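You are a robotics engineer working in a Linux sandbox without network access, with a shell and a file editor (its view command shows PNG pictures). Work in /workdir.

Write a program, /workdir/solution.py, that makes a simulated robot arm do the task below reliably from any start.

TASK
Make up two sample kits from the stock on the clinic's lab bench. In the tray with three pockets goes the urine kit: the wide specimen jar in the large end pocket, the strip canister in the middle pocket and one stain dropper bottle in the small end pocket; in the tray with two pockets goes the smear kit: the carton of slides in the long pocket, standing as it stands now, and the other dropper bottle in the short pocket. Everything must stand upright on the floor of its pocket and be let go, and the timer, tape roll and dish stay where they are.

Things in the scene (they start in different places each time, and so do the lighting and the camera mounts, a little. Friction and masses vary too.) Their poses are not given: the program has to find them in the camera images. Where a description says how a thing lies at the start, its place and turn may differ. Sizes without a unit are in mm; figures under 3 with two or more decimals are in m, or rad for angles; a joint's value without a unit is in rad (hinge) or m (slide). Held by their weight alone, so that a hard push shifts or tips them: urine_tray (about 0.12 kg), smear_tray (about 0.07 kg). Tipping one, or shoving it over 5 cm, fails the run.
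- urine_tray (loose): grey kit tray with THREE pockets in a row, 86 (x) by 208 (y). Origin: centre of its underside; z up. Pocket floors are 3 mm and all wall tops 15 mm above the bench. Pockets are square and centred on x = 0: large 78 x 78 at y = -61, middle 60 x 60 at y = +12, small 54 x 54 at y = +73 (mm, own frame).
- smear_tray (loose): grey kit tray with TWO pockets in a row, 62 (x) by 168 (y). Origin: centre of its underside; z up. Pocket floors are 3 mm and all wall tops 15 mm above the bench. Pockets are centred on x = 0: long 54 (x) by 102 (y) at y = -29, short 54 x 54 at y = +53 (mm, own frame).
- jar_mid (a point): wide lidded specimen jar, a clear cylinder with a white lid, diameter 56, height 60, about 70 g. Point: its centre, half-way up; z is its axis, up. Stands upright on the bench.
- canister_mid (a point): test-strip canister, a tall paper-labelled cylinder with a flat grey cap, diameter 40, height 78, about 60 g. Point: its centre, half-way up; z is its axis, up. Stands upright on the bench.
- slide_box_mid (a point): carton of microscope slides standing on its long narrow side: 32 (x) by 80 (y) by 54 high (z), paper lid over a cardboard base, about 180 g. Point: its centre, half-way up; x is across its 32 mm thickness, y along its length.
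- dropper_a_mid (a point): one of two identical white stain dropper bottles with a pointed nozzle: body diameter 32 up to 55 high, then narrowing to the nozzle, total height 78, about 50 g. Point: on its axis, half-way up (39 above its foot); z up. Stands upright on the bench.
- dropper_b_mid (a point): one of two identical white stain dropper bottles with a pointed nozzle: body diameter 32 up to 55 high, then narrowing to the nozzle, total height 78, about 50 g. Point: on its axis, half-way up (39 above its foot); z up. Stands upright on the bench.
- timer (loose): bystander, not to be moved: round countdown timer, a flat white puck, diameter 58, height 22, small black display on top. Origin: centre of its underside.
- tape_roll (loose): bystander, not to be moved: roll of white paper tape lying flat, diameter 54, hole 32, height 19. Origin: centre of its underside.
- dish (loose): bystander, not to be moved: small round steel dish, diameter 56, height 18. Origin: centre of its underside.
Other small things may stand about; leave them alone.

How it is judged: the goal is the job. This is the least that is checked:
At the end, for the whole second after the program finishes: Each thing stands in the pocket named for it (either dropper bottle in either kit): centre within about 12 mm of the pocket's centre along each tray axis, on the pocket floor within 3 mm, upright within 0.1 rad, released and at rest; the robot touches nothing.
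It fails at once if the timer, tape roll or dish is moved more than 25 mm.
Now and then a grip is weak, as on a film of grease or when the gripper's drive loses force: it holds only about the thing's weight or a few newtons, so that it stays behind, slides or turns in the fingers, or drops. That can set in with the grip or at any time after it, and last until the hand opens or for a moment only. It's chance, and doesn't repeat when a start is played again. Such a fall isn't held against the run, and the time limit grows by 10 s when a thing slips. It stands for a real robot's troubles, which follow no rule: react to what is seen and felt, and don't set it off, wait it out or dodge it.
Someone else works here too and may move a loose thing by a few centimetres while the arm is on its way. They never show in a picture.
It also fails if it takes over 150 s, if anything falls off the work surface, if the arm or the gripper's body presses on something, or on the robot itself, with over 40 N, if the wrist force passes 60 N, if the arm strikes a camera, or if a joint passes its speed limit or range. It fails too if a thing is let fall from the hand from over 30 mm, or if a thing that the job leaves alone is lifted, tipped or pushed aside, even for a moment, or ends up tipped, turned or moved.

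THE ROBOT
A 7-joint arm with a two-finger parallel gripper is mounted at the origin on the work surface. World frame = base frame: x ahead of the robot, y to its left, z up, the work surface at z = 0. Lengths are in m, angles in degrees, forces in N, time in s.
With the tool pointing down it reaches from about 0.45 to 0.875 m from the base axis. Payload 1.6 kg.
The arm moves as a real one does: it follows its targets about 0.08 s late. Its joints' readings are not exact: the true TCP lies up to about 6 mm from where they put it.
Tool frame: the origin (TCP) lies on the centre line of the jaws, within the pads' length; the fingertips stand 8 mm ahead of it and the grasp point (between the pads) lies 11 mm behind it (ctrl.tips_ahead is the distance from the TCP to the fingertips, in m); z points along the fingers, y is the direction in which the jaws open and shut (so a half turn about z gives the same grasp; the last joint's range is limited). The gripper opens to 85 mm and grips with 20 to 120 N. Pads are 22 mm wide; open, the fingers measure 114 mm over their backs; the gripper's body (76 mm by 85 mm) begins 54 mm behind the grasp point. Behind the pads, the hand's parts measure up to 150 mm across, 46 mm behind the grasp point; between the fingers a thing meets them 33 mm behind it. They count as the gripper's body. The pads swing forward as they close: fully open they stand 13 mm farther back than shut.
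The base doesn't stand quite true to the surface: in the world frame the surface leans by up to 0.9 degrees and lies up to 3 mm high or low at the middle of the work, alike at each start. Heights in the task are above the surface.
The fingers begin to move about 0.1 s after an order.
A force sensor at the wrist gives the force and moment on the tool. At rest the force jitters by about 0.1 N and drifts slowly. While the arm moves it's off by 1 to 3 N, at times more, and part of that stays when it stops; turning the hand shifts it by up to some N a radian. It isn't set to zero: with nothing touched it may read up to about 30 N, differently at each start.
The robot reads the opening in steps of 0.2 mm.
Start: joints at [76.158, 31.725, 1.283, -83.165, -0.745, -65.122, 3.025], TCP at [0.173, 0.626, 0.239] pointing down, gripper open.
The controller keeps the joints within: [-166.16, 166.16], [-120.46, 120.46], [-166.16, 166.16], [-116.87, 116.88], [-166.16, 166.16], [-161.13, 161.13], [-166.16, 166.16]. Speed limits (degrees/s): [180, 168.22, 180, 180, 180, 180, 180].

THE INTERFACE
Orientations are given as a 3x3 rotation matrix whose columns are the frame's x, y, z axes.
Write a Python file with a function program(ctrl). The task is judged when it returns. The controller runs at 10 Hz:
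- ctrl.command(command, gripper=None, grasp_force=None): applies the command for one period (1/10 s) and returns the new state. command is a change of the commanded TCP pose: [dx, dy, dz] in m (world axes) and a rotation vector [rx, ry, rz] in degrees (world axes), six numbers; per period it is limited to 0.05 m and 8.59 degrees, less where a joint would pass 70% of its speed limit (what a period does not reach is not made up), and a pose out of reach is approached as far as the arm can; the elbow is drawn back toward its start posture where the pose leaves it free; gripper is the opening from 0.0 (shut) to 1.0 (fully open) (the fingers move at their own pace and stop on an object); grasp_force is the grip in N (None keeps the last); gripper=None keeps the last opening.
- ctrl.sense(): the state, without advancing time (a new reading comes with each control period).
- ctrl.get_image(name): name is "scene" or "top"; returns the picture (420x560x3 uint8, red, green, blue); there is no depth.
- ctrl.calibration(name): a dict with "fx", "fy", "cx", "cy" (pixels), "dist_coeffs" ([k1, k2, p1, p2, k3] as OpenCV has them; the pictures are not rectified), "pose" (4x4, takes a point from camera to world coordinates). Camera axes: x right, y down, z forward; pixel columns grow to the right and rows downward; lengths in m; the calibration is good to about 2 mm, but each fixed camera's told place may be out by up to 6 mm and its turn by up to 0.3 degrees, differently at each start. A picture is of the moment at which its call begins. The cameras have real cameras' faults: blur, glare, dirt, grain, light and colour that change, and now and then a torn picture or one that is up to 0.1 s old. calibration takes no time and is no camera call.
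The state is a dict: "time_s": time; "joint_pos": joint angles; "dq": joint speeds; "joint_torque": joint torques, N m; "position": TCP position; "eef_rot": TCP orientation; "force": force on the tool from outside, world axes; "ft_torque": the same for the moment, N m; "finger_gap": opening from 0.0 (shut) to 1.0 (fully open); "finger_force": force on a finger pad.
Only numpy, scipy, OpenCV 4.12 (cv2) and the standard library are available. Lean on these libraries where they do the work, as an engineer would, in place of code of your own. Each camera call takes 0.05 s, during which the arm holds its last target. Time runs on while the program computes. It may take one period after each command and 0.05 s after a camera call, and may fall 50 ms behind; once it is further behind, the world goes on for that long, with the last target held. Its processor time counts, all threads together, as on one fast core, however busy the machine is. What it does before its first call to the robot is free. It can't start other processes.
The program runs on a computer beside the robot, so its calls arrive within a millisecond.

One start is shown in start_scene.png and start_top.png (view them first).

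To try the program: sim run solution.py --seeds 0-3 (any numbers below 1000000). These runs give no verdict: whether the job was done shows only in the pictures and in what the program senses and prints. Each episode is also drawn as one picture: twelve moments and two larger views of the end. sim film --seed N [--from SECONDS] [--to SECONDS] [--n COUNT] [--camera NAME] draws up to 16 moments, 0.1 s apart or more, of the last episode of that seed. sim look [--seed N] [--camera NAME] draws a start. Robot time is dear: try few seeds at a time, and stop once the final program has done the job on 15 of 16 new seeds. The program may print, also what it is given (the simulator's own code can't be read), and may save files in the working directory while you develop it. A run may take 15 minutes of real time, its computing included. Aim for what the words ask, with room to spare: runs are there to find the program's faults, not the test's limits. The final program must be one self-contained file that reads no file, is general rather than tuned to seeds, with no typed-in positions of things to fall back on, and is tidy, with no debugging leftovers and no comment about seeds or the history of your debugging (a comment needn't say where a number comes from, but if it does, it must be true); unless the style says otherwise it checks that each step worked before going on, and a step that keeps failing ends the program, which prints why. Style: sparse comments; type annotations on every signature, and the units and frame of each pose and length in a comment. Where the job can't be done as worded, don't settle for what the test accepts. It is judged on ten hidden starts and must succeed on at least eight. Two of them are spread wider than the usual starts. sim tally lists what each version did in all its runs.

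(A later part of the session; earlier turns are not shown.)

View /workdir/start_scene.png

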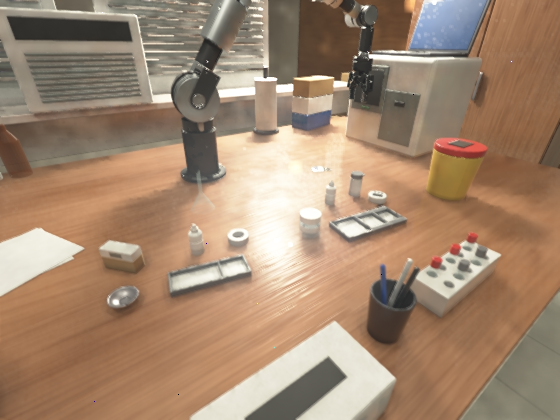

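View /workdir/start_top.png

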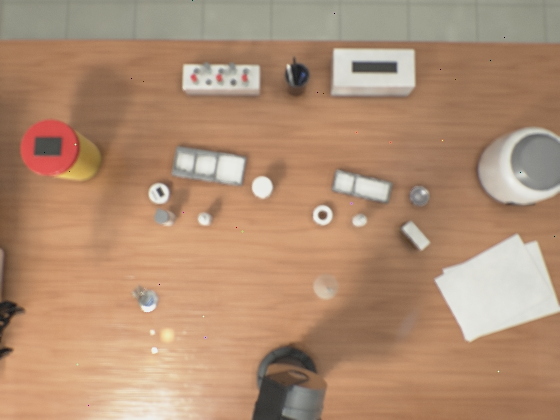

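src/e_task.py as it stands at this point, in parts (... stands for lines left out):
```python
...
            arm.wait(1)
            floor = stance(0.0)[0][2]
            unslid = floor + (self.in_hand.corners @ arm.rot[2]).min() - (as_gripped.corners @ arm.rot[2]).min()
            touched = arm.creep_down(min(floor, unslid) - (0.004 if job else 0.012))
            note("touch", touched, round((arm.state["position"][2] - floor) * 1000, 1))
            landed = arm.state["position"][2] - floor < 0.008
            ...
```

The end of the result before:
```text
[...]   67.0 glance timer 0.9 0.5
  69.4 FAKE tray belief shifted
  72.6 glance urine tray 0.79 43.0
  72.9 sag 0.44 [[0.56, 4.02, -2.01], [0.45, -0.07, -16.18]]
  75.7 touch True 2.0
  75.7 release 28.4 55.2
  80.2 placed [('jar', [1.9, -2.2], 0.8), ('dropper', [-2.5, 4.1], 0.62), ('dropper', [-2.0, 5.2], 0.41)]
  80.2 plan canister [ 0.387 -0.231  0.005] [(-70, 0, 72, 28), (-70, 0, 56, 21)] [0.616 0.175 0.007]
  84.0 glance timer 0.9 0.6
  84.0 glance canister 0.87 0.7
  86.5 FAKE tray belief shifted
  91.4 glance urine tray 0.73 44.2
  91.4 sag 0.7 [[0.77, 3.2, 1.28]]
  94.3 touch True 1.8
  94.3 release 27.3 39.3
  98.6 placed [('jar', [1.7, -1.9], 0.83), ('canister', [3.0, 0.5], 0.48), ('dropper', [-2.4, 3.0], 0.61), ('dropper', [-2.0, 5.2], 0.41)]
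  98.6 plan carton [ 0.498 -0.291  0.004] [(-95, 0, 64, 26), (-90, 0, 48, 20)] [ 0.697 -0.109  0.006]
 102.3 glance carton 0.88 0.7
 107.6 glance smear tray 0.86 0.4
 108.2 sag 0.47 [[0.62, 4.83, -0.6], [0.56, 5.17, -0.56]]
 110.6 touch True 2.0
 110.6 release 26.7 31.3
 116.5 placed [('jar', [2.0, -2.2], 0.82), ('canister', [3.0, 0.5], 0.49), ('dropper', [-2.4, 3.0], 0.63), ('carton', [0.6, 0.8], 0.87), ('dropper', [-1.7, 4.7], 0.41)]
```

```bash
cd /workdir; cat > build.sh <<'E'
cat src/[a-e]_*.py | grep -v '^ *note(' | sed 's/touched = arm.creep_down/arm.creep_down/' > solution.py
E
bash build.sh; wc -l solution.py; awk 'length>130' solution.py | wc -l; python3 -m pyflakes solution.py; sed -n '/^# -* arm/,$p' solution.py
```

```bash
cd /workdir; sed -n '1,/^# -* arm/p' solution.py
```

```text
1121 solution.py
3
# ---------------------------------------------------------------- arm

FULL_GAP = 0.085  # m
WRIST_LENGTH = 0.3  # from the wrist joint to the TCP, m
GRIP = 25.0  # N
CREEP = 0.0012  # m per period; contact is so stiff that a faster touch overloads the wrist
# Each joint's axis in its link's frame, and the next joint's place in the frame it turns, m.
CHAIN = (((0, 0, 1), (0, 0, 0.281)), ((0, 1, 0), (0, 0.083, 0)), ((0, 0, 1), (0, 0, 0.512)),
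         ((0, -1, 0), (0, -0.064, 0)), ((0, 0, 1), (0, 0, 0.417)), ((0, -1, 0), (0, -0.046, 0)), ((0, 0, 1), (0, 0, WRIST_LENGTH)))


class Setback(Exception):
    """A step went wrong in a way that a fresh look and another try may mend."""


def tool_rot(yaw: float, tilt: float = 0.0) -> Array:
    """Tool axes: pointing down with x at heading `yaw`, then leant about the jaw axis, wrist toward x."""
    return Rotation.from_euler("ZY", (yaw, tilt)).as_matrix() @ np.diag([1.0, -1.0, -1.0])


def azimuth(p: Array) -> float:
    return float(np.arctan2(p[1], p[0]))


def arc(start: Array, end: Array, shares: Array) -> Array:
    """Points on a path that is straight in radius, azimuth and height, so it keeps clear of the base."""
    a, b = (np.array([np.hypot(*p[:2]), azimuth(p), p[2]]) for p in (start, end))
    r, angle, z = (a + np.outer(shares, b - a)).T
    return np.column_stack([r * np.cos(angle), r * np.sin(angle), z])


class Arm:
    def __init__(self, ctrl: Any) -> None:
        self.ctrl = ctrl
        self.state = ctrl.sense()
        self.pos, self.rot = self.state["position"].copy(), self.state["eef_rot"].copy()  # commanded TCP, m, world frame
        self.yaw, self.tilt = azimuth(self.rot[:, 0]), 0.0
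        self.held_gap: float | None = None  # m, while something is gripped

    @property
    def gap(self) -> float:
        return float(self.state["finger_gap"]) * FULL_GAP

    @property
    def weak(self) -> bool:
        return self.state["finger_force"] < GRIP / 2

    def step(self, pos: Array, rot: Array, gap: float | None = None) -> None:
        spin = Rotation.from_matrix(rot @ self.rot.T).as_rotvec(degrees=True)
        opening = None if gap is None else min(gap / FULL_GAP, 1.0)
        self.state = self.ctrl.command([*(pos - self.pos), *spin], gripper=opening, grasp_force=GRIP)
        self.pos, self.rot = pos, rot
        if self.held_gap is not None and self.gap < self.held_gap - 0.004:
            self.held_gap = None
            raise Setback("it slipped in the fingers")

    def wait(self, periods: int, gap: float | None = None) -> None:
        for _ in range(periods):
            self.step(self.pos, self.rot, gap)

    def move(self, pos: Array, yaw: float | None = None, tilt: float | None = None, speed: float = 0.45,
             gap: float | None = None) -> None:
        """Go smoothly to a TCP position (m, world frame) at a peak speed in m/s; back off from any collision."""
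        start = np.array([self.yaw, self.tilt])
        change = np.array([self.yaw if yaw is None else yaw, self.tilt if tilt is None else tilt]) - start
        length = np.linalg.norm(np.diff(arc(self.pos, pos, np.linspace(0, 1, 9)), axis=0), axis=1).sum()
        seconds = max(1.5 * length / speed, 1.5 * np.linalg.norm(change) / 1.35, np.sqrt(6 * length / 1.5))
        t = np.linspace(0, 1, int(seconds * 10) + 2)[1:]
        shares, force = t * t * (3 - 2 * t), self.state["force"]
        for share, point in zip(shares, arc(self.pos, pos, shares)):
            self.yaw, self.tilt = start + share * change
            self.step(point, tool_rot(self.yaw, self.tilt), gap)
            if np.linalg.norm(self.state["force"] - force) > 18 and self.state["force"][2] > force[2] + 5:
                self.step(self.pos + UP * (self.state["position"][2] + 0.004 - self.pos[2]), self.rot)
                raise Setback("the hand ran into something")

    def settle(self) -> None:
        """Come to rest, and make up whatever the controller cut from the commands."""
        for _ in range(4):
            self.wait(2)
            miss = Rotation.from_matrix(self.rot @ self.state["eef_rot"].T).magnitude()
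            if np.linalg.norm(self.pos - self.state["position"]) < 0.003 and miss < 0.015:
                return
            goal, rot = self.pos, self.rot
            self.wait(2)
            self.pos, self.rot = self.state["position"].copy(), self.state["eef_rot"].copy()
            start, turning = self.pos, Slerp([0, 1], Rotation.from_matrix([self.rot, rot]))
            for share in np.linspace(0, 1, 3 + int(max(np.linalg.norm(goal - start) / 0.01, miss / 0.06)))[1:]:
                self.step(start + share * (goal - start), turning(share).as_matrix())
        self.pos, self.rot = self.state["position"].copy(), self.state["eef_rot"].copy()
        raise Setback("the arm cannot reach the pose")

    def creep_down(self, z: float) -> bool:
        """Lower the TCP slowly as far as world height z; say whether it touched something."""
        force = self.state["force"][2]
        while self.pos[2] > z:
            self.step(self.pos - UP * CREEP, self.rot)
            if self.state["force"][2] - force > 3.5:
                self.step(self.pos + UP * CREEP * 0.8, self.rot)
                return True
        return False

    def grip(self, width: float) -> None:
        self.wait(3, gap=0.0)
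        for _ in range(12):
            before = self.gap
            self.wait(1)
            if abs(self.gap - before) < 0.0003:
                break
        if abs(self.gap - width) > 0.006:
            raise Setback(f"the fingers shut to {self.gap * 1000:.0f} mm instead of {width * 1000:.0f} mm")
        self.held_gap = self.gap

    def release(self, gap: float) -> None:
        self.held_gap = None
        self.wait(3 + int((gap - self.gap) / 0.015), gap)

    def hulls(self) -> list[Array]:
        """Generous convex covers of the arm above the gripper's linkage, m, world frame."""
        rot, joints = np.eye(3), [np.zeros(3)]
        for angle, (axis, reach) in zip(self.state["joint_pos"], CHAIN):
            rot = rot @ Rotation.from_rotvec(np.multiply(axis, angle), degrees=True).as_matrix()
            joints.append(joints[-1] + rot @ reach)
        joints[7] = joints[7] - rot[:, 2] * 0.18
        ball = block((-1, 0, 1), (-1, 0, 1), (-1, 0, 1))
        ball = np.delete(ball, 13, axis=0)
        ball /= np.linalg.norm(ball, axis=1, keepdims=True)
        links = ((0, 1, 0.08), (1, 2, 0.11), (2, 3, 0.085), (3, 4, 0.115), (4, 5, 0.065), (5, 6, 0.07), (6, 7, 0.052))
        return [np.vstack([joints[a] + ball * r, joints[b] + ball * r]) for a, b, r in links]


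# ---------------------------------------------------------------- planning

KITS = ((JAR, URINE_TRAY, 0), (CANISTER, URINE_TRAY, 1), (DROPPER, URINE_TRAY, 2),
        (CARTON, SMEAR_TRAY, 0), (DROPPER, SMEAR_TRAY, 1))
GRIP_DEPTH = 0.038  # how far a thing may reach behind the TCP and still miss the finger links, m
TWIST = np.radians([-140, 115])  # range of tool heading less azimuth that the last joint allows


@dataclass(eq=False)
class Job:
    shape: Shape
    tray: Thing
    pocket: int
    filled: Thing | None = None

    @property
    def seat(self) -> Array:
        """Centre of the pocket's floor, m, world frame."""
        return self.tray.seats()[self.pocket]

    def holds(self, thing: Thing) -> bool:
        offset = (thing.pos - self.seat) @ self.tray.rot
        in_line = not thing.shape.period or abs(thing.rot[:, 0] @ self.tray.rot[:, 0]) > 0.97
        return thing.upright and in_line and np.abs(offset[:2]).max() < 0.0115


@dataclass
class Grasp:
    tcp: Array  # m, world frame
    yaw: float  # as in tool_rot, rad
    tilt: float
    width: float  # the thing's, along the jaw axis, m
    gap: float  # finger opening, m
    merit: float = 0.0


def hand_points(gap: float) -> Array:
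    """Corner points of the gripper, m, tool frame."""
    return np.vstack([part.corners for part in hand_parts(np.zeros(3), np.eye(3), gap)])


def reachable(grasp: Grasp) -> bool:
    """Whether the joints allow the pose, with the wrist over the work area and away from its singularity."""
    if not TWIST[0] + abs(grasp.tilt) / 2 < grasp.yaw - azimuth(grasp.tcp) < TWIST[1] - abs(grasp.tilt) / 2:
        return False
    wrist = grasp.tcp - tool_rot(grasp.yaw, grasp.tilt)[:, 2] * WRIST_LENGTH
    radius = np.hypot(*wrist[:2])
    return not grasp.tilt or (max(0.52, np.hypot(*grasp.tcp[:2])) < radius < 0.84 and wrist[0] < 0.76 and abs(wrist[1]) < 0.48)


def grasps(thing: Thing, yaws: Iterable[float], tilt: float, spare: float, obstacles: Sequence[Thing], eye: Array) -> list[Grasp]:
    """Reachable grasps that open `spare` m wider than the thing, rated by their room and by the view from `eye`."""
    corners, near = thing.corners, [t for t in obstacles if np.linalg.norm(t.centre - thing.centre) < 0.3]
    options = []
    for yaw in yaws:
        rot = tool_rot(yaw, tilt)
        tcp = thing.centre - rot[:, 2] * max(0.0, np.max((thing.centre - corners) @ rot[:, 2]) - GRIP_DEPTH)
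        tcp[2] = max(tcp[2], corners[:, 2].min() + (0.03 if thing.upright else 0.018))
        width = float(np.ptp(corners @ rot[:, 1]))
        options.append(Grasp(tcp, yaw, tilt, width, min(width + spare, FULL_GAP)))
    options = [g for g in options if reachable(g)]
    if not options:
        return []
    local = hand_points(options[0].gap)
    points = np.array([local @ tool_rot(g.yaw, tilt).T + g.tcp for g in options])
    rooms = np.full(len(options), 0.03)
    for other in near:
        rooms = np.minimum(rooms, np.where(points[..., 2] < other.top + 0.004, other.clearance(points), 1.0).min(axis=1))
    for grasp, room in zip(options, rooms):
        in_view = 0.003 * abs(np.cos(grasp.yaw - azimuth(grasp.tcp - eye)))  # fingers beside the thing, not before it
        grasp.merit = min(room, spare / 2 + 0.004) + 0.2 * room + in_view
    return options


def jaw_headings(thing: Thing) -> Array:
    """Tool headings at which the jaws meet a thing squarely."""
    if thing.upright and not thing.shape.period:
        return np.radians(np.arange(-180, 180, 10))
    return azimuth(thing.rot[:, 1 if thing.upright else 2]) + np.pi * np.arange(-1, 2)


def free_spots(near: Array, obstacles: Sequence[Thing]) -> Array:
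    """Points of bare bench with room for the hand, the best first; m, world frame."""
    spots = np.array([on_bench(turn(a) @ (r, 0, 0)) for r in np.arange(0.48, 0.7, 0.02) for a in np.arange(-0.65, 0.66, 0.04)])
    room = np.min([t.clearance(spots) for t in obstacles], axis=0)
    return spots[np.argsort(np.linalg.norm(spots - on_bench(near), axis=1) + 20 * np.maximum(0.08 - room, 0))]


def plan_fill(thing: Thing, job: Job, others: Sequence[Thing], eye: Array, yaw: float) -> tuple[float, Grasp, Grasp]:
    """The merit and the best pair of grasps for taking an upright thing and setting it in a pocket."""
    seated = Thing(thing.shape, job.seat, job.tray.rot)
    takes = [g for spare in (0.032, 0.024, 0.016) for g in grasps(thing, jaw_headings(thing), 0.0, spare, others, eye)]
    leaves = grasps(seated, jaw_headings(seated), 0.0, 0.016, [t for t in others if t is not job.tray], eye)
    blocked = any(collide(seated, t) for t in others)
    return max(((min(a.merit, b.merit + 0.006) + 0.3 * (a.merit + b.merit) - 0.002 * abs(a.yaw - b.yaw)
                 - 0.0005 * abs(a.yaw - yaw) - blocked, a, b) for a in takes for b in leaves), key=lambda p: p[0])


def plan_righting(thing: Thing, others: Sequence[Thing], eye: Array) -> tuple[Grasp, Grasp, Thing]:
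    """Two grasps and a goal pose for a fallen thing.

    It is taken with the hand leaning over its head and stood up with the hand leaning the other way.
    Where that can't be done, it is taken from above and laid down where it can.
    """
    def leaning(thing: Thing, yaws: Iterable[float], tilt_of: Callable[[float], float], spare: float) -> list[Grasp]:
        return [g for yaw in yaws for g in grasps(thing, [yaw], tilt_of(yaw), spare, others, eye) if g.merit > 0.006]

    def over_head(thing: Thing) -> list[Grasp]:
        return leaning(thing, jaw_headings(thing), lambda yaw: np.pi / 4 * np.sign(np.cos(yaw - azimuth(thing.rot[:, 2]))), 0.032)

    direct = [] if on_tray(thing, others) else over_head(thing)
    takes = direct or grasps(thing, jaw_headings(thing), 0.0, 0.026, others, eye)
    take = max(takes, key=lambda g: g.merit)
    level = slide(thing, np.array([0, 0, 0, 0, -np.arcsin(thing.rot[2, 2]) * 500 * max(thing.shape.size)]))
    for spot in free_spots(thing.centre, others)[:40]:
        options = []
        for yaw in np.radians(np.arange(-180, 180, 20)):
            goal = level.moved(np.zeros(3), yaw - take.yaw)
            if direct:
                goal = goal.swung(np.cross(goal.rot[:, 2], UP) * np.pi / 2, goal.centre)
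            goal = resting(thing.shape, goal.rot, spot)
            if direct or all(over_head(goal.moved(np.zeros(3), error)) for error in (-0.25, 0.25)):
                options += [(g, goal) for g in leaning(goal, [yaw], lambda _: -take.tilt, 0.03)]
        if options:
            return take, *max(options, key=lambda o: o[0].merit - 0.004 * abs(o[0].yaw - take.yaw))
    raise Setback("there is no room to stand it up")


# ---------------------------------------------------------------- task

HOVER, TRAVEL = 0.11, 0.125  # TCP above the bench with the hand empty, m
PARK = np.array([0.27, 0.49, 0.17])  # TCP clear of both cameras' views of the work, m, world frame
MAX_SETBACKS = 5  # for any one thing


class Worker:
    def __init__(self, ctrl: Any) -> None:
        self.ctrl, self.arm = ctrl, Arm(ctrl)
        self.top = Camera("top", ctrl.calibration("top"), 1.1)
        self.side = Camera("scene", ctrl.calibration("scene"), 0.8)
        self.cameras = (self.top, self.side)
        self.things: list[Thing] = []
        self.jobs: list[Job] = []
        self.first_view: tuple[Camera, list[Thing]] = self.top, []
        self.setbacks: Counter[Thing] = Counter()
        self.in_hand: Thing | None = None  # the held thing in the tool frame
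        self.unsettled: Thing | None = None  # let go outside its pocket, so it may have tipped or rolled
        self.hand_eye = HandEye()

    @property
    def offset(self) -> Array:
        return self.hand_eye.at(self.arm.pos)

    def for_arm(self, p: Array) -> Array:
        """The arm's coordinates for a point that the cameras see at p; m, world frame."""
        return p - self.hand_eye.at(p)

    # -- seeing

    def snap(self) -> None:
        self.arm.settle()
        frames = [[self.ctrl.get_image(c.name) for c in self.cameras] for _ in range(3)]
        for camera, pictures in zip(self.cameras, zip(*frames)):
            camera.load(pictures, self.arm.hulls())

    def besides(self, thing: Thing | None) -> list[Thing]:
        return [t for t in self.things if t is not thing]

    def hand(self, offset: Array) -> list[Thing]:
        return hand_parts(self.arm.state["position"] + offset, self.arm.state["eef_rot"], self.arm.gap)

    def held_pose(self, offset: Array) -> Thing:
        rot = self.arm.state["eef_rot"]
        return Thing(self.in_hand.shape, self.arm.state["position"] + offset + rot @ self.in_hand.pos, rot @ self.in_hand.rot)

    def sight_hand(self, camera: Camera, held: Thing | None = None) -> Array:
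        """Fit the gripper in one picture and improve the offset; return the offset lined up sideways with this picture."""
        offset = self.offset
        for _ in range(3):
            hand = self.hand(offset)
            others = self.besides(held) + ([self.held_pose(offset)] if held else [])
            x, score = fit([camera], lambda x: [slide(part, x) for part in hand], 2, others)
            offset = offset + np.append(x, 0.0) / 1000
            if np.linalg.norm(x) < 2:
                break
        if score < 0.4 or np.linalg.norm(offset) > 0.025:
            return self.offset
        self.hand_eye.add(self.arm.pos, offset, camera.pos)
        across = np.cross(self.arm.pos - camera.pos, UP)
        return self.offset + across * ((offset - self.offset) @ across) / (across @ across)

    def take_stock(self) -> None:
        for _ in range(3):
            self.snap()
            self.things = survey(self.top, self.side)
            shapes = [t.shape for t in self.things]
            missing = {s.name for s in TRAYS + STOCK if shapes.count(s) < INVENTORY.count(s)}
            if not missing:
                self.first_view = copy(self.top), [copy(t) for t in self.things]
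                self.jobs = [Job(shape, self.things[shapes.index(tray)], pocket) for shape, tray, pocket in KITS]
                return
        raise Setback(f"cannot find the {', '.join(sorted(missing))}")

    def update(self, thing: Thing, seen: Thing) -> None:
        if apart(thing, seen) > 0.005:
            for rider in (job.filled for job in self.jobs if job.tray is thing and job.filled):
                rider.pos = seen.world((rider.pos - thing.pos) @ thing.rot)
                rider.rot = seen.rot @ thing.rot.T @ rider.rot
        thing.pos, thing.rot = seen.pos, seen.rot

    def look(self) -> None:
        """Park the arm, locate everything afresh and check the filled pockets."""
        arm, dropped, self.unsettled = self.arm, self.unsettled, None
        if arm.pos[2] < bench_z(arm.pos) + TRAVEL:
            arm.move(on_bench(arm.pos, TRAVEL))
        if arm.tilt:
            arm.move(arm.pos, tilt=0.0)
        arm.move(PARK, float(np.clip(arm.yaw, *(azimuth(PARK) + TWIST))), speed=0.48)
        self.snap()
        hand = self.hand(self.sight_hand(self.top))
        lost = []
        for thing in self.things:
            score, seen = track(self.cameras, thing, [t for t in self.besides(thing) if t is not dropped] + hand)
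            if score > 0.35:
                self.update(thing, seen)
            if thing.shape in STOCK and score < (0.8 if thing is dropped else max(0.2, 0.6 * thing.score)):
                lost.append(thing)
            thing.score = score
        for thing in lost:
            self.find(thing, hand)
        for job in self.jobs:
            if job.filled and not job.holds(job.filled):
                print(f"{job.shape.name}: not seen standing in its pocket")
                self.count_setback(job.filled)
                job.filled = None

    def is_clutter(self, guess: Thing) -> bool:
        """Whether a match is to something unlisted that has been there from the start."""
        first, things = self.first_view
        spot = self.top.cover([guess.corners], self.top.hidden.shape) > 0
        then, now = ((c.planes - c.bare)[spot, 0].sum() for c in (first, self.top))
        return then > 0.6 * now and all(overlap(guess, t) < 0.1 for t in things)

    def find(self, thing: Thing, hand: list[Thing]) -> None:
        """Search the bench and the trays for a thing that may have fallen."""
        others, shape = self.besides(thing) + hand, thing.shape
        guesses = bench_guesses(self.cameras, shape, headings(shape) + fallen_poses(shape), others)
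        fits = [(thing.score + 0.05, thing), best_fit(self.cameras, [g for g in guesses if not self.is_clutter(g)], others)]
        for tray in (t for t in self.things if t.shape.pockets):
            if max(score for score, _ in fits) < 0.7 and tray.clearance(thing.centre) < 0.1:
                fits.append(best_fit(self.cameras, tray_guesses(self.cameras, shape, tray, others), others))
        score, seen = max((f for f in fits if f[1] is thing or f[0] > 0.45), key=lambda f: f[0])
        if score < 0.2:
            raise Setback(f"cannot find the {shape.name} any more")
        if seen is not thing:
            thing.pos, thing.rot, thing.score = seen.pos, seen.rot, score

    def check_target(self, thing: Thing) -> None:
        """From above a thing, make sure that it and its neighbours are still where the plan has them."""
        self.snap()
        self.sight_hand(self.top)
        hand = self.hand(self.sight_hand(self.side))
        for other in self.things:
            if other.clearance(thing.centre) < 0.09:
                score, seen = track(self.cameras, other, self.besides(other) + hand)
                if apart(other, seen) > 0.011 and score > (0.8 if self.setbacks[thing] else 0.5):
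                    raise Setback(f"the {other.shape.name} seems to have been moved")
                if other is thing and score < 0.5 and not self.setbacks[thing]:
                    raise Setback("it is hidden from here, so it needs a second look")

    def check_load(self, held: Thing, tray: Thing) -> bool:
        """Follow the tray, and any sliding or swinging of the held thing; say whether the thing was seen."""
        self.snap()
        offset = self.sight_hand(self.side, held)
        hand, expected = self.hand(offset), self.held_pose(offset)
        tcp, rot = self.arm.state["position"] + offset, self.arm.state["eef_rot"]
        score, seen = track(self.cameras, tray, [t for t in self.besides(held) if t is not tray] + hand + [expected])
        if score > 0.55 and apart(tray, seen) > 0.005:
            self.update(tray, seen)

        def sagged(x: Array) -> Thing:
            """Slid down by x[0] mm and swung about the jaw axis so that its foot moves about x[1] mm."""
            return expected.moved(-UP * x[0] / 1000).swung(rot[:, 1] * x[1] / 40, tcp)

        others = self.besides(held) + hand
        unmoved = Patch(self.side, [expected], others).score([expected])
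        fits = []
        for start in np.array([(0.0, 0.0), (9, 0), (18, 0), (27, 0), (0, 16), (0, -16), (12, 20), (12, -20)]):
            x, score = fit([self.side], lambda x: [sagged(x + start)], 2, others)
            fits.append((score - 0.08 * start.any(), *(x + start)))
            if fits[0][0] > 0.65 and np.abs(fits[0][1:]).max() < 5:
                break
        score, *x = max(fits)
        if score > max(0.45, unmoved + 0.12):
            actual = sagged(np.where((x[0] > 6, abs(x[1]) > 8), x, 0.0))
            self.in_hand = Thing(held.shape, (actual.pos - tcp) @ rot, rot.T @ actual.rot)
        return score > 0.45

    # -- acting

    def pick(self, thing: Thing, grasp: Grasp) -> None:
        arm = self.arm
        arm.move(on_bench(self.for_arm(grasp.tcp), HOVER), grasp.yaw, gap=grasp.gap)
        if grasp.tilt:
            arm.move(arm.pos, tilt=grasp.tilt)
        self.check_target(thing)
        tcp = self.for_arm(grasp.tcp)
        arm.move(np.append(tcp[:2], arm.pos[2]))
        rim = thing.pos[2] + 0.056 if thing.shape is DROPPER and thing.upright else thing.top
        level = rim - (hand_points(grasp.gap) @ arm.rot.T)[:, 2].min()  # TCP height with the fingertips at the rim
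        arm.move(np.append(tcp[:2], level + 0.005), speed=0.2)
        arm.wait(1)
        if arm.creep_down(level - 0.004 if thing.upright else tcp[2]) and arm.pos[2] > min(tcp[2] + 0.012, level - 0.006):
            raise Setback("a finger came down on something")
        if thing.upright:
            arm.move(tcp, speed=0.12)
            arm.wait(1)
        rot = arm.state["eef_rot"]
        local = Thing(thing.shape, (thing.pos - arm.state["position"] - self.offset) @ rot, rot.T @ thing.rot)
        self.in_hand = local.moved(-local.centre * (0, 1, 0))  # the jaws will centre it
        arm.grip(grasp.width)

    def stance(self, spot: Array, yaw: float, standing: bool) -> tuple[Array, float, float]:
        """TCP (m, world frame), yaw and tilt that rest the held thing squarely with its underside on a spot."""
        x, _, z = self.in_hand.rot[:, 2]
        tilt = np.arctan2(-x, -z) if standing else np.arctan(z / x)
        tilt = float(np.clip(tilt, -0.9, 0.9)) if abs(tilt) > 0.03 else 0.0
        rot = tool_rot(yaw, tilt)
        under = np.append((rot @ self.in_hand.centre)[:2], (self.in_hand.corners @ rot[2]).min())
        return self.for_arm(spot - under), yaw, tilt

    def carry(self, thing: Thing, spot: Array, yaw: float, standing: bool) -> float:
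        """Take the held thing over a spot, no higher than the way needs; return its height above the spot, m."""
        arm = self.arm
        route = arc(thing.centre, spot, np.linspace(0, 1, 30))
        tops = [t.top - bench_z(t.pos) for t in self.besides(thing) if t.clearance(route).min() < 0.075]
        tcp, _, tilt = self.stance(spot, yaw, standing)
        height = max([0.04, *tops]) + 0.015 + (0.03 if tilt else 0.0)
        arm.move(arm.pos + UP * height, speed=0.2)
        if arm.weak:
            raise Setback("the grip is weak")
        if arm.tilt:
            arm.move(arm.pos, tilt=0.0)
        arm.move(tcp + UP * height, yaw, speed=0.28)
        if tilt:
            arm.move(arm.pos, tilt=tilt)
        return height

    def put(self, thing: Thing, grasp: Grasp, goal: Thing, job: Job | None = None) -> None:
        """Carry the held thing to a goal pose on the bench or in a job's pocket, feel it land and let go."""
        arm = self.arm

        def stance(height: float) -> tuple[Array, float, float]:
            if not job:
                return self.stance(on_bench(goal.centre, height), grasp.yaw, goal.upright)
            return self.stance(job.seat + UP * height, grasp.yaw + azimuth(job.tray.rot[:, 0] @ goal.rot), True)

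        height = self.carry(thing, job.seat if job else on_bench(goal.centre), grasp.yaw, goal.upright)
        as_gripped = self.in_hand
        for last_try in (False, True):
            seen = job and self.check_load(thing, job.tray)
            if np.linalg.norm(stance(height)[0][:2] - arm.pos[:2]) > 0.004:
                tcp, yaw, tilt = stance(height)
                arm.move(np.append(tcp[:2], arm.pos[2]), yaw, tilt, speed=0.15)
            arm.move(*stance(0.017 if seen else 0.028), speed=0.15)
            arm.wait(1)
            floor = stance(0.0)[0][2]
            unslid = floor + (self.in_hand.corners @ arm.rot[2]).min() - (as_gripped.corners @ arm.rot[2]).min()
            arm.creep_down(min(floor, unslid) - (0.004 if job else 0.012))
            landed = arm.state["position"][2] - floor < 0.008
            if landed or last_try:
                break
            height = 0.035
            arm.move(*stance(height), speed=0.15)
        self.let_go(thing, grasp.gap)
        if not landed:
            raise Setback("it landed too high")
        if job:
            thing.pos, thing.rot, job.filled, self.unsettled = job.seat, job.tray.rot, thing, None
        else:
            thing.pos, thing.rot = goal.pos, goal.rot

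    def let_go(self, thing: Thing, gap: float) -> None:
        where = self.held_pose(self.offset)
        where = resting(thing.shape, turn(azimuth(where.rot[:, 0])) if where.upright else where.rot, where.centre)
        thing.pos, thing.rot, thing.score = where.pos, where.rot, 0.0
        self.in_hand, self.unsettled = None, thing
        self.arm.release(gap)

    def abandon(self, thing: Thing) -> None:
        """After a setback, set down whatever is still between the fingers."""
        arm = self.arm
        arm.held_gap = None
        arm.wait(4)
        if arm.gap > 0.003:
            spot = on_bench(self.held_pose(self.offset).centre)
            if np.linalg.norm(spot - on_bench(thing.centre)) > 0.012:
                spot = free_spots(spot, self.besides(thing))[0]
                arm.move(on_bench(arm.pos, 0.17), speed=0.15)
                arm.move(on_bench(self.for_arm(spot), 0.17), speed=0.15)
            arm.move(np.append(arm.pos[:2], min(arm.pos[2], spot[2] + 0.09)), speed=0.15)
            arm.wait(1)
            arm.creep_down(spot[2] - (self.in_hand.corners @ arm.rot[2]).min() - 0.003)
        self.let_go(thing, min(arm.gap + 0.024, FULL_GAP) if arm.gap > 0.003 else thing.shape.size[0] + 0.01)

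    def count_setback(self, thing: Thing) -> None:
        self.setbacks[thing] += 1
        if self.setbacks[thing] > MAX_SETBACKS:
            raise Setback(f"the {thing.shape.name} keeps going wrong")

    def next_step(self) -> tuple[Thing, Grasp, Grasp, Thing, Job | None]:
        """Fallen things come first, then whichever move has the most room."""
        loose = [t for t in self.things if t.shape in STOCK and all(j.filled is not t for j in self.jobs)]
        for thing in loose:
            if not thing.upright:
                return thing, *plan_righting(thing, self.besides(thing), self.side.pos), None
        plans = [(*plan_fill(t, j, self.besides(t), self.side.pos, self.arm.yaw), t, j)
                 for j in self.jobs for t in loose if not j.filled and t.shape is j.shape]
        _, take, leave, thing, job = max(plans, key=lambda p: p[0] - 0.01 * np.linalg.norm(p[3].pos - p[4].seat))
        return thing, take, leave, Thing(thing.shape, job.seat, job.tray.rot), job

    def run(self) -> None:
        self.take_stock()
        self.look()
        while not all(job.filled for job in self.jobs):
            thing, take, leave, goal, job = self.next_step()
            try:
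                self.pick(thing, take)
                self.put(thing, leave, goal, job)
            except Setback as setback:
                print(f"{thing.shape.name}: {setback}")
                if self.in_hand:
                    self.abandon(thing)
            if not (job and job.filled):
                self.count_setback(thing)
            self.look()


def program(ctrl: Any) -> None:
    cv2.setNumThreads(1)
    try:
        Worker(ctrl).run()
        print("Both kits are made up.")
    except Setback as setback:
        print(f"Stopped: {setback}")
```

```text
"""Make up a urine kit and a smear kit from the stock on the bench.

Things are found by drawing their known shapes and fitting the drawings to both cameras.
Lengths are in m, angles in rad, forces in N and poses in the world frame unless noted.
"""
from __future__ import annotations

from collections import Counter
from copy import copy
from dataclasses import dataclass
from typing import Any, Callable, Iterable, Sequence

import cv2
import numpy as np
from scipy.ndimage import maximum_filter
from scipy.optimize import least_squares
from scipy.spatial import ConvexHull
from scipy.spatial.transform import Rotation, Slerp

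Array = np.ndarray
Tone = tuple[float, float]  # shares of white and of bench wood in a colour

UP = np.array([0.0, 0.0, 1.0])
BENCH = np.array([-0.0051, 0.0048, 0.0077])  # bench height z = BENCH . (x, y, 1) in m, measured by touch


def bench_z(p: Array) -> float:
    return float(BENCH @ (p[0], p[1], 1.0))


def on_bench(p: Array, height: float = 0.0) -> Array:
    return np.array([p[0], p[1], bench_z(p) + height])


def turn(yaw: float) -> Array:
    c, s = np.cos(yaw), np.sin(yaw)
    return np.array([[c, -s, 0.0], [s, c, 0.0], [0.0, 0.0, 1.0]])


# ---------------------------------------------------------------- shapes

FLOOR = 0.003  # pocket floor above the bench, m
WHITE, SHADED, GREY, DARK, BLACK = (0.92, 0.12), (0.55, 0.12), (0.5, 0.08), (0.22, 0.2), (0.15, 0.08)
SIDE, PALE, LIT, CARD = (0.4, 0.42), (0.55, 0.25), (0.9, 0.2), (0.0, 0.72)


@dataclass(frozen=True, eq=False)
class Shape:
    """Convex parts listed from the foot up; m, own frame, origin under the centre."""
    name: str
    size: tuple[float, float, float]
    parts: list[tuple[Array, Tone]]
    period: float = 0.0  # turn about z after which it looks the same; 0 if round
    pockets: tuple[float, ...] = ()  # y of each pocket's centre


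def frustum(r0: float, z0: float, r1: float, z1: float) -> Array:
    """Corner points in m, from radii and heights in mm."""
    a = np.linspace(0, 2 * np.pi, 20, endpoint=False)
    return np.array([(r * np.cos(t), r * np.sin(t), z) for r, z in ((r0, z0), (r1, z1)) for t in a]) / 1000


def disc(r: float, z: float) -> Array:
    return frustum(r, z, r, z)[:20]


def block(xs: Iterable[float], ys: Iterable[float], zs: Iterable[float]) -> Array:
    """Corner points in m, from bounds in mm."""
    return np.array([(x, y, z) for x in xs for y in ys for z in zs]) / 1000


def tray_shape(name: str, width: float, length: float, pockets: list[tuple[float, float, float]]) -> Shape:
    """Sizes in mm; a pocket is (centre y, size x, size y) in the tray's frame."""
    w, floors, walls, edge = width / 2, [], [], -length / 2
    for y, sx, sy in pockets:
        span = (y - sy / 2, y + sy / 2)
        walls += [((-w, w), (edge, span[0])), ((-w, -sx / 2), span), ((sx / 2, w), span)]
        floors.append((block((-sx / 2, sx / 2), span, (3,)), WHITE))
        edge = span[1]
    walls.append(((-w, w), (edge, length / 2)))
    parts = floors + [(block(xs, ys, zs), tone) for xs, ys in walls for zs, tone in (((1, 15), DARK), ((15,), GREY))]
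    return Shape(name, (width / 1000, length / 1000, 0.015), parts, 2 * np.pi, tuple(p[0] / 1000 for p in pockets))


URINE_TRAY = tray_shape("urine tray", 86, 208, [(-61, 78, 78), (12, 60, 60), (73, 54, 54)])
SMEAR_TRAY = tray_shape("smear tray", 62, 168, [(-29, 54, 102), (53, 54, 54)])
JAR = Shape("jar", (0.056, 0.056, 0.060), [
    (frustum(27, 0, 27, 46), SIDE), (frustum(28, 46, 28, 60), SIDE), (disc(28, 60), WHITE)])
CANISTER = Shape("canister", (0.040, 0.040, 0.078), [
    (frustum(19.5, 0, 19.5, 65), SIDE), (frustum(20, 65, 20, 77), DARK), (disc(20, 77), GREY)])
CARTON = Shape("carton", (0.032, 0.080, 0.054), [
    (block((-16, 16), (-40, 40), (0, 31)), CARD), (block((-16, 16), (-40, 40), (31, 54)), SIDE),
    (block((-16, 16), (-40, 40), (54,)), WHITE)], np.pi)
DROPPER = Shape("dropper", (0.032, 0.032, 0.078), [
    (frustum(16, 0, 16, 54.5), SIDE), (frustum(15.5, 54.5, 11, 59.5), (0.8, 0.2)), (frustum(10, 60, 2.5, 78), (0.6, 0.3))])
TIMER = Shape("timer", (0.058, 0.058, 0.022), [
    (frustum(29, 0, 29, 22), SIDE), (disc(28, 22), WHITE), (disc(14, 22), GREY)])
TAPE = Shape("tape roll", (0.054, 0.054, 0.019), [
    (frustum(27, 0, 27, 19), SIDE), (disc(27, 19), WHITE), (disc(15, 19), (0.2, 0.35))])
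DISH = Shape("dish", (0.056, 0.056, 0.018), [(frustum(18, 0, 28, 18), (0.05, 0.4)), (disc(28, 18), (0.6, 0.0))])
TRAYS, STOCK = (URINE_TRAY, SMEAR_TRAY), (JAR, CANISTER, CARTON, DROPPER, DROPPER)
INVENTORY = (*TRAYS, *STOCK, TIMER, TAPE, DISH)


@dataclass(eq=False)
class Thing:
    shape: Shape
    pos: Array  # origin, m, world frame
    rot: Array  # own axes in the world frame
    score: float = 0.0  # how well it fitted when last looked at

    def world(self, points: Array) -> Array:
        return points @ self.rot.T + self.pos

    @property
    def centre(self) -> Array:
        return self.world(UP * self.shape.size[2] / 2)

    @property
    def corners(self) -> Array:
        return self.world(np.vstack([points for points, _ in self.shape.parts]))

    @property
    def top(self) -> float:
        return float(self.corners[:, 2].max())

    @property
    def upright(self) -> bool:
        return self.rot[2, 2] > 0.85

    def moved(self, shift: Array, yaw: float = 0.0) -> Thing:
        """A copy turned about the vertical through its centre, then shifted."""
        spin = turn(yaw)
        return Thing(self.shape, self.centre + spin @ (self.pos - self.centre) + shift, spin @ self.rot)

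    def swung(self, rotvec: Array, pivot: Array) -> Thing:
        spin = Rotation.from_rotvec(rotvec).as_matrix()
        return Thing(self.shape, pivot + spin @ (self.pos - pivot), spin @ self.rot)

    def clearance(self, points: Array) -> Array:
        """Lower bound on the level distance from the footprint to each point; negative inside."""
        edges = ConvexHull(self.corners[:, :2]).equations
        return (points[..., :2] @ edges[:, :2].T + edges[:, 2]).max(axis=-1)

    def seats(self) -> Array:
        """Centres of a tray's pocket floors."""
        return self.world(np.array([(0.0, y, FLOOR) for y in self.shape.pockets]).reshape(-1, 3))

    def footprint(self) -> Array:
        return cv2.convexHull(self.corners[:, :2].astype(np.float32))


def resting(shape: Shape, rot: Array, p: Array) -> Thing:
    """The shape on the bench with its centre over p."""
    thing = Thing(shape, np.zeros(3), rot)
    return thing.moved(on_bench(p) - (*thing.centre[:2], thing.corners[:, 2].min()))


def overlap(a: Thing, b: Thing) -> float:
    """Share of the smaller footprint that the two have in common."""
    fa, fb = a.footprint() * 1000, b.footprint() * 1000
    return cv2.intersectConvexConvex(fa, fb)[0] / min(cv2.contourArea(fa), cv2.contourArea(fb))


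def collide(a: Thing, b: Thing) -> bool:
    """Whether two poses claim the same room; trays and the hand can share a footprint with a thing."""
    return bool(a.shape.pockets) == bool(b.shape.pockets) and b.shape in INVENTORY and overlap(a, b) > 0.25


def apart(a: Thing, b: Thing) -> float:
    """How far the farthest point moves between two poses of one thing, m."""
    return float(np.linalg.norm(a.corners - b.corners, axis=1).max())


def hand_parts(tcp: Array, rot: Array, gap: float) -> list[Thing]:
    """The gripper's two linked fingers and its body at a TCP pose; linkage in mm, tool frame (y, z)."""
    pad, base, crank = gap * 500, np.array([13.2, -93.7]), np.array([30.6, -99.7])
    knuckle = np.array([pad + 7.6, base[1] + pad_swing(gap) * 1000])
    angle = np.arctan2(*(knuckle - base)[::-1]) - np.arctan2(44, 37)
    elbow, heel = crank + turn(angle)[:2, :2] @ (31.5, -3.8), knuckle + (18, -6.5)

    def link(a: Array, b: Array, half_width: float) -> Array:
        rim = disc(5.5, 0)[::4, :2] * 1000
        return np.array([(x, *(end + r)) for x in (-half_width, 0, half_width) for end in (a, b) for r in rim]) / 1000

    finger = [block((-11, 0, 11), (pad, pad + 12), (knuckle[1], knuckle[1] + 44.5)), link(base, knuckle, 17),
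              link(crank, elbow, 6), link(elbow, heel, 13), link(knuckle, heel, 11)]
    body = [np.vstack([block((-16, 16), (-36, 36), (-116, -96)), block((-16, 16), (-16, 16), (-75,))]),
            frustum(37.5, -140, 37, -115)]
    groups = [(finger, pad), ([p * (1, -1, 1) for p in finger], -pad), (body, 0.0)]
    return [Thing(Shape("hand", (0.022, 0.012, 0.0), [(p - (0, y / 1000, 0), BLACK) for p in parts]), tcp + rot[:, 1] * y / 1000, rot)
            for parts, y in groups]


def pad_swing(gap: float) -> float:
    """Length of a finger's swinging link along the tool's z axis, m."""
    return float(np.sqrt(0.0575 ** 2 - (gap / 2 - 0.0056) ** 2))


# ---------------------------------------------------------------- vision

WORK_X, WORK_Y, WORK_REACH = (0.24, 0.82), (-0.56, 0.56), (0.32, 0.88)  # searched bench, m, world frame
FINE = 4  # drawing samples per pixel
WEIGHTS = np.array([1.0, 0.7], np.float32)  # shadows make the wood channel the less telling


class Camera:
    def __init__(self, name: str, calibration: dict[str, Any], blur: float) -> None:
        self.name, self.blur = name, blur  # blur in pixels
        self.k = np.array([[calibration["fx"], 0, calibration["cx"]], [0, calibration["fy"], calibration["cy"]], [0, 0, 1]])
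        self.distortion = np.asarray(calibration["dist_coeffs"], float)
        pose = np.asarray(calibration["pose"], float)
        self.rot, self.pos = pose[:3, :3], pose[:3, 3]  # camera frame to world frame
        self.planes = self.bare = np.zeros((0, 0, 2), np.float32)
        self.hidden = np.zeros((0, 0), np.uint8)

    def project(self, points: Array) -> Array:
        q = (points - self.pos) @ self.rot @ self.k.T
        return q[..., :2] / np.maximum(q[..., 2:], 0.03)

    def cast(self, pixel: Array, z: float) -> Array:
        """The world point at height z that a pixel looks at."""
        ray = self.rot @ np.linalg.solve(self.k, (*pixel, 1.0))
        return self.pos + ray * (z - self.pos[2]) / ray[2]

    def cover(self, hulls: Iterable[Array], size: tuple[int, ...]) -> Array:
        mask = np.zeros(size[:2], np.uint8)
        for points in hulls:
            cv2.fillConvexPoly(mask, cv2.convexHull(np.round(self.project(points)).astype(np.int32)), 1)
        return mask

    def load(self, frames: list[Array], blockers: Sequence[Array] = ()) -> None:
        """Unmix three pictures into planes of white and wood; blockers are hulls that hide things."""
        a, b, c = frames
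        middle = np.maximum(np.minimum(a, b), np.minimum(np.maximum(a, b), c))  # the median drops a torn picture
        image = cv2.undistort(middle.astype(np.float32), self.k, self.distortion)
        self.hidden = self.cover(blockers, image.shape)
        work = self.cover([block((350, 760), (-400, 400), (0,))], image.shape)
        pixels = image[work > self.hidden] if np.any(work > self.hidden) else image[work > 0]
        wood = np.median(pixels[::5], axis=0)
        paleness = pixels[:, 2] - pixels[:, 0] * wood[2] / wood[0]
        white = pixels[paleness >= np.percentile(paleness, 99)].mean(axis=0)
        planes = cv2.transform(image, np.linalg.pinv(np.column_stack([white, wood])))
        small = cv2.resize(planes, None, fx=0.25, fy=0.25, interpolation=cv2.INTER_AREA)
        small = np.clip(small * 100 + 50, 0, 255).astype(np.uint8)
        bare = cv2.merge([cv2.medianBlur(c, 25) for c in cv2.split(small)]).astype(np.float32)
        self.planes, self.bare = planes * WEIGHTS, (cv2.resize(bare, image.shape[1::-1]) - 50) / 100 * WEIGHTS

    def window(self, points: Array, margin: int) -> tuple[int, int, int, int]:
        """Pixel bounds (left, top, right, bottom) around world points, cut to the picture."""
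        pixels = self.project(points)
        limit = self.hidden.shape[::-1]
        low = np.clip(pixels.min(axis=0) - margin, 0, np.subtract(limit, 2)).astype(int)
        high = np.clip(pixels.max(axis=0) + margin + 1, low + 2, limit).astype(int)
        return low[0], low[1], high[0], high[1]

    def layers(self, things: Sequence[Thing]) -> list[tuple[Thing, Array, Tone]]:
        """All parts in painting order. A filled pocket is shaded; a thing's side is paler in one, or when it lies."""
        groups, seated = [], []
        stock = [t for t in things if t.shape in STOCK]
        for tray in (t for t in things if t.shape.pockets):
            parts, count = tray.shape.parts, len(tray.shape.pockets)
            for seat, (points, tone) in zip(tray.seats(), parts):
                inside = [t for t in stock if np.hypot(*(t.centre - seat)[:2]) < 0.03 and t.centre[2] - seat[2] < 0.06]
                seated += inside
                groups.append((np.inf, tray, [(points, SHADED if inside else tone)]))
            for i in range(count, len(parts), 2):
                middle = tray.world((parts[i][0][0] + parts[i][0][-1]) / 2)
                groups.append((np.hypot(*(middle - self.pos)[:2]), tray, parts[i:i + 2]))
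        for thing in (t for t in things if not t.shape.pockets):
            lying = thing.shape in STOCK and not thing.upright
            side = LIT if lying else PALE if thing in seated else SIDE
            parts = [(points, side if tone is SIDE else tone) for points, tone in thing.shape.parts]
            from_head = (self.pos - thing.centre) @ thing.rot[:, 2] > 0
            distance = np.hypot(*(thing.centre - self.pos)[:2]) - 0.04 * lying  # it may lie across walls
            groups.append((distance, thing, parts if from_head else parts[::-1]))
        return [(thing, *part) for _, thing, parts in sorted(groups, key=lambda g: -g[0]) for part in parts]

    def draw(self, box: tuple[int, int, int, int], shown: Sequence[Thing], others: Sequence[Thing] = ()) -> Array:
        """Four planes for a window: white, wood, the share that things cover, the share that `shown` covers."""
        width, height = box[2] - box[0], box[3] - box[1]
        canvas = np.zeros((height * FINE, width * FINE, 4), np.uint8)
        for thing, points, tone in self.layers([*shown, *others]):
            pixels = (self.project(thing.world(points)) - box[:2] + 0.5) * FINE - 0.5
            hull = cv2.convexHull(np.round(pixels * 16).astype(np.int32))
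            cv2.fillConvexPoly(canvas, hull, (*(200.0 * WEIGHTS * tone), 200, 200 * (thing in shown)), shift=4)
        image = cv2.resize(canvas, (width, height), interpolation=cv2.INTER_AREA).astype(np.float32) / 200
        return cv2.GaussianBlur(image, (0, 0), self.blur)

    def propose(self, thing: Thing, reach: float, planes: Array) -> list[tuple[float, Thing]]:
        """Best template matches for a thing slid up to `reach` over the bench."""
        box = self.window(thing.corners, 4)
        drawing = self.draw(box, [thing])
        template = drawing[..., :2] - drawing[..., 2:3] * self.bare[box[1]:box[3], box[0]:box[2]]
        area = self.window(np.vstack([thing.corners + d for d in block((-1e3, 1e3), (-1e3, 1e3), (0,)) * reach]), 5)
        match = cv2.matchTemplate(planes[area[1]:area[3], area[0]:area[2]], template, cv2.TM_CCOEFF_NORMED)
        found = []
        for v, u in np.argwhere((match == maximum_filter(match, 7)) & (match > 0.3)):
            pixel = self.project(thing.centre) + (u + area[0] - box[0], v + area[1] - box[1])
            shift = self.cast(pixel, thing.centre[2]) - thing.centre
            if np.abs(shift).max() <= reach:
                found.append((float(match[v, u]), thing.moved(shift + UP * (BENCH[:2] @ shift[:2]))))
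        return found


class Patch:
    """The pixels around some things in one picture, for judging poses near theirs."""

    def __init__(self, camera: Camera, shown: Sequence[Thing], others: Sequence[Thing]) -> None:
        self.camera = camera
        self.box = box = camera.window(np.vstack([t.corners for t in shown]), 7)
        self.others = [t for t in others if self.touches(camera.window(t.corners, 2))]
        crop = np.s_[box[1]:box[3], box[0]:box[2]]
        drawing = camera.draw(box, shown, self.others)
        own = drawing[..., 3] > 0.5
        near = cv2.dilate(own.astype(np.uint8), cv2.getStructuringElement(cv2.MORPH_ELLIPSE, (11, 11)))
        self.mask = near > camera.hidden[crop]
        whole = cv2.contourArea(cv2.convexHull(camera.project(np.vstack([t.corners for t in shown])).astype(np.float32)))
        self.visible = min(1.0, np.count_nonzero(own & self.mask) / max(whole, 1.0))
        v, u = np.nonzero(self.mask)
        self.ramp = np.linalg.qr(np.column_stack([np.ones(len(u)), u, v]))[0]
        self.seen = self.flatten(camera.planes[crop][self.mask])
        free = self.mask & (drawing[..., 2] < 0.05)
        self.bench = np.median(camera.planes[crop][free] if free.sum() > 20 else camera.bare[crop].reshape(-1, 2), axis=0)
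        self.empty = max(float(np.sum(self.residual([]) ** 2)), 1e-6)

    def touches(self, box: tuple[int, int, int, int]) -> bool:
        return box[0] < self.box[2] and box[2] > self.box[0] and box[1] < self.box[3] and box[3] > self.box[1]

    def flatten(self, values: Array) -> Array:
        return (values - self.ramp @ (self.ramp.T @ values)).ravel()

    def residual(self, shown: Sequence[Thing]) -> Array:
        """What is left of the picture once the drawing is taken off, with its contrast and lighting fitted."""
        drawing = self.camera.draw(self.box, shown, self.others)[self.mask]
        tones, cover = self.flatten(drawing[:, :2]), self.flatten(drawing[:, 2:3] * self.bench)
        model = tones - cover
        left = self.seen - model * np.clip(model @ self.seen / (model @ model + 1e-6), 0.15, 1.5)
        tones -= model * (model @ tones) / (model @ model + 1e-6)
        return left - tones * np.clip(tones @ left / (tones @ tones + 1e-6), -0.4, 0.4)

    def score(self, shown: Sequence[Thing]) -> float:
        """Share of the otherwise unexplained pattern that the things explain."""
        return max(0.0, 1 - float(np.sum(self.residual(shown) ** 2)) / self.empty)


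def fit(cameras: Sequence[Camera], pose: Callable[[Array], list[Thing]], count: int, others: Sequence[Thing]) -> tuple[Array, float]:
    """Refine the `count` parameters of a pose (each in about mm, from zero); return them and a score."""
    x = np.zeros(count)
    patches = [p for p in (Patch(c, pose(x), others) for c in cameras) if p.visible > 0.15]
    if not patches:
        return x, 0.0
    scales = [1 / max(np.linalg.norm(p.residual(pose(x))), 1e-3) for p in patches]

    def residual(x: Array) -> Array:
        shown = pose(x)
        return np.concatenate([p.residual(shown) * s for p, s in zip(patches, scales)] + [x * 0.01])

    def jacobian(x: Array) -> Array:
        return np.column_stack([(residual(x + d) - residual(x - d)) / 2 for d in np.eye(count)])

    x = least_squares(residual, x, jacobian, x_scale=5.0, ftol=5e-3, max_nfev=8).x
    return x, float(np.average([p.score(pose(x)) for p in patches], weights=[p.visible for p in patches]))


def slide(thing: Thing, x: Array) -> Thing:
    """Apply as many as are given, all in mm: two shifts over the bench, a turn at its ends, a lift, a pitch at its ends."""
    dx, dy, swing, lift, pitch = np.append(x, np.zeros(5 - len(x))) / 1000
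    half = max(thing.shape.size) / 2
    if pitch:
        thing = thing.swung(np.cross(thing.rot[:, 2], UP) * pitch / half, thing.centre)
    return thing.moved(np.array([dx, dy, BENCH[:2] @ (dx, dy) + lift]), swing / half)


def on_tray(thing: Thing, others: Sequence[Thing]) -> bool:
    return any(t.shape.pockets and t.clearance(thing.corners).min() < 0 for t in others)


def refine(cameras: Sequence[Camera], thing: Thing, others: Sequence[Thing]) -> tuple[float, Thing]:
    if thing.upright:
        count = 3 if thing.shape.period else 2
    else:
        count = 5 if on_tray(thing, others) else 3
    x, score = fit(cameras, lambda x: [slide(thing, x)], count, others)
    return score, slide(thing, x)


def distinct(found: list[tuple[float, Thing]], count: int) -> list[Thing]:
    """The best few proposals that differ in place or heading."""
    kept: list[Thing] = []
    for _, thing in sorted(found, key=lambda f: -f[0]):
        if all(np.linalg.norm(thing.centre - k.centre) > 0.015 or np.trace(thing.rot.T @ k.rot) < 1.5 for k in kept):
            kept.append(thing)
            if len(kept) == count:
                break
    return kept


def headings(shape: Shape) -> list[Array]:
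    return [turn(a) for a in np.arange(0, shape.period or 0.1, np.radians(12))]


def fallen_poses(shape: Shape) -> list[Array]:
    """Orientations of a thing that has tipped over: own z level, at every heading."""
    rolls = (0, 90) if shape.period else (0,)
    return [Rotation.from_euler("ZYZ", (a, 90, roll), degrees=True).as_matrix() for roll in rolls for a in range(0, 360, 20)]


def sweep(camera: Camera, shape: Shape, rots: Sequence[Array], planes: Array, count: int) -> list[Thing]:
    """Proposals from the whole work area, searched in tiles because perspective changes across it."""
    half = 0.29 if shape.pockets else 0.097
    xs, ys = (np.arange(low + half, high + half, 2 * half) for low, high in (WORK_X, WORK_Y))
    found = [f for x in xs for y in ys for rot in rots
             for f in camera.propose(resting(shape, rot, np.array([x, y])), half + 0.012, planes)]
    return distinct([f for f in found if in_work_area(f[1].centre)], count)


def in_work_area(p: Array) -> bool:
    return WORK_X[0] < p[0] < WORK_X[1] and WORK_Y[0] < p[1] < WORK_Y[1] and WORK_REACH[0] < np.hypot(*p[:2]) < WORK_REACH[1]


def without(camera: Camera, things: Sequence[Thing]) -> Array:
    """The planes with known things and hidden pixels blanked."""
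    known = cv2.dilate(camera.cover([t.corners for t in things], camera.hidden.shape), np.ones((3, 3), np.uint8))
    return (camera.planes - camera.bare) * ((known | camera.hidden) == 0)[..., None]


def align(top: Camera, side: Camera, things: Sequence[Thing]) -> None:
    """Correct the side camera's pose so that it sees things where the top camera does."""
    points, pixels, weights = [], [], []
    for thing in things:
        others = [t for t in things if t is not thing]
        score, seen = refine([side], refine([side], thing, others)[1], others)
        for y in thing.shape.pockets or (0.0,):
            local = np.array([0.0, y, thing.shape.size[2] / 2])
            points.append(thing.world(local))
            pixels.append(side.project(seen.world(local)))
            weights.append(score ** 2)
    rot, pos = side.rot, side.pos

    def residual(x: Array) -> Array:
        side.rot, side.pos = Rotation.from_rotvec(x[:3] * 0.004).as_matrix() @ rot, pos + x[3:] * 0.006
        return np.append((side.project(np.array(points)) - pixels) * np.array(weights)[:, None] / 0.3, x)

    residual(least_squares(residual, np.zeros(6), loss="soft_l1").x)


def best_fit(cameras: Sequence[Camera], guesses: Sequence[Thing], others: Sequence[Thing]) -> tuple[float, Thing | None]:
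    fits = [f for f in (refine(cameras, g, others) for g in guesses) if not any(collide(f[1], t) for t in others)]
    fits = [refine(cameras, thing, others) for _, thing in sorted(fits, key=lambda f: -f[0])[:3]]
    return max(fits, key=lambda f: f[0], default=(0.0, None))


def bench_guesses(cameras: Sequence[Camera], shape: Shape, rots: Sequence[Array], others: Sequence[Thing]) -> list[Thing]:
    return [g for c in cameras for g in sweep(c, shape, rots, without(c, others), 5)]


def tray_guesses(cameras: Sequence[Camera], shape: Shape, tray: Thing, others: Sequence[Thing]) -> list[Thing]:
    """Try a grid of poses over a tray, where a pale thing has no outline for templates to match."""
    patches = [Patch(c, [tray], [t for t in others if t is not tray]) for c in cameras]
    nx, ny = np.ceil(np.array(tray.shape.size[:2]) / 0.04)
    points = tray.world(block(np.arange(-nx, nx + 1, 1.5) * 18, np.arange(-ny, ny + 1) * 20, (0,)))
    guesses = [resting(shape, rot, p).moved(UP * 0.01) for p in points for rot in fallen_poses(shape)[:9:2]]
    guesses = [g for g in guesses if not any(t.clearance(g.centre) < 0.01 for t in others if not t.shape.pockets)]
    best = distinct([(sum(p.score([tray, g]) for p in patches), g) for g in guesses], 5)
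    standing = [Thing(shape, seat, tray.rot) for seat in tray.seats()]
    return [*standing, *best, *(g.moved(np.zeros(3), np.pi) for g in best)]


def survey(top: Camera, side: Camera) -> list[Thing]:
    """Find the things of the inventory, trays first, and bring the two cameras into agreement."""
    chosen: list[Thing] = []

    def wanted(shape: Shape) -> bool:
        return sum(t.shape is shape for t in chosen) < INVENTORY.count(shape)

    for shapes in (TRAYS, INVENTORY[len(TRAYS):]):
        planes = without(top, chosen)
        candidates = []
        for shape in dict.fromkeys(shapes):
            for guess in sweep(top, shape, headings(shape), planes, 4 if shape.period else 7):
                above, thing = refine([top], guess, chosen)
                candidates.append((0.6 * above + 0.4 * refine([side], thing, chosen)[0], thing))
        for score, thing in sorted(candidates, key=lambda c: -c[0]):
            if score > 0.55 and wanted(thing.shape) and all(overlap(thing, t) < 0.2 for t in chosen):
                chosen.append(thing)
        if chosen:
            align(top, side, chosen)
        for shape in shapes:
            if wanted(shape):
                score, thing = best_fit((top, side), bench_guesses((top, side), shape, headings(shape), chosen), chosen)
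                chosen += [thing] if score > 0.45 else []
    return chosen


def evidence(cameras: Sequence[Camera], a: Thing, b: Thing, others: Sequence[Thing]) -> float:
    """Log of how much more misfit pose b leaves than pose a on the same pixels, summed over the cameras."""
    patches = [p for p in (Patch(c, [a, b], others) for c in cameras) if p.visible > 0.1]
    return sum(float(np.log(np.sum(p.residual([b]) ** 2) / np.sum(p.residual([a]) ** 2))) for p in patches)


def track(cameras: Sequence[Camera], thing: Thing, others: Sequence[Thing]) -> tuple[float, Thing]:
    """Refit a thing where it was, or a few centimetres away if it fits clearly better there."""
    best = refine(cameras, thing, others)
    if best[0] > 0.85 and apart(best[1], thing) < 0.004:
        return best
    best = refine(cameras, best[1], others)
    yaws = np.radians([-24, -12, 0, 12, 24]) if thing.shape.period or not thing.upright else [0.0]
    found = []
    for camera in cameras:
        planes = without(camera, others)
        found += [f for yaw in yaws for f in camera.propose(thing.moved(np.zeros(3), yaw), 0.07, planes)]
    for guess in distinct(found, 3):
        score, rival = refine(cameras, guess, others)
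        if score > best[0] and not any(collide(rival, t) for t in others) and evidence(cameras, rival, best[1], others) > 0.3:
            best = score, rival
    return best


class HandEye:
    """Where the cameras see the TCP less where the arm reads it: a small shift, turn and stretch over the bench."""

    def __init__(self) -> None:
        self.terms = np.zeros(4)  # shift in x and y, then turn and stretch at 1 m from the middle of the work; mm
        self.rows, self.values = list(np.diag([1 / 6, 1 / 6, 1 / 3.5, 1 / 3.5])), [0.0] * 4

    @staticmethod
    def basis(p: Array) -> Array:
        x, y = p[0] - np.mean(WORK_X), p[1]
        return np.array([[1, 0, -y, x], [0, 1, x, y], [0, 0, 0, 0]]) / 1000

    def at(self, p: Array) -> Array:
        """The offset near a point; m, world frame."""
        return self.basis(p) @ self.terms

    def add(self, p: Array, offset: Array, eye: Array) -> None:
        """Take in a sighting from `eye`, which tells nothing along its line of sight."""
        across = np.cross(p - eye, UP)
        for direction, noise in ((across, 0.001), (np.cross(across, p - eye), 0.002)):
            weighted = direction / np.linalg.norm(direction) / noise
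            self.rows.append(weighted @ self.basis(p))
            self.values.append(weighted @ offset)
        self.terms = least_squares(lambda x: np.array(self.rows) @ x - self.values, self.terms, loss="soft_l1", f_scale=1.5).x


# ---------------------------------------------------------------- arm
```

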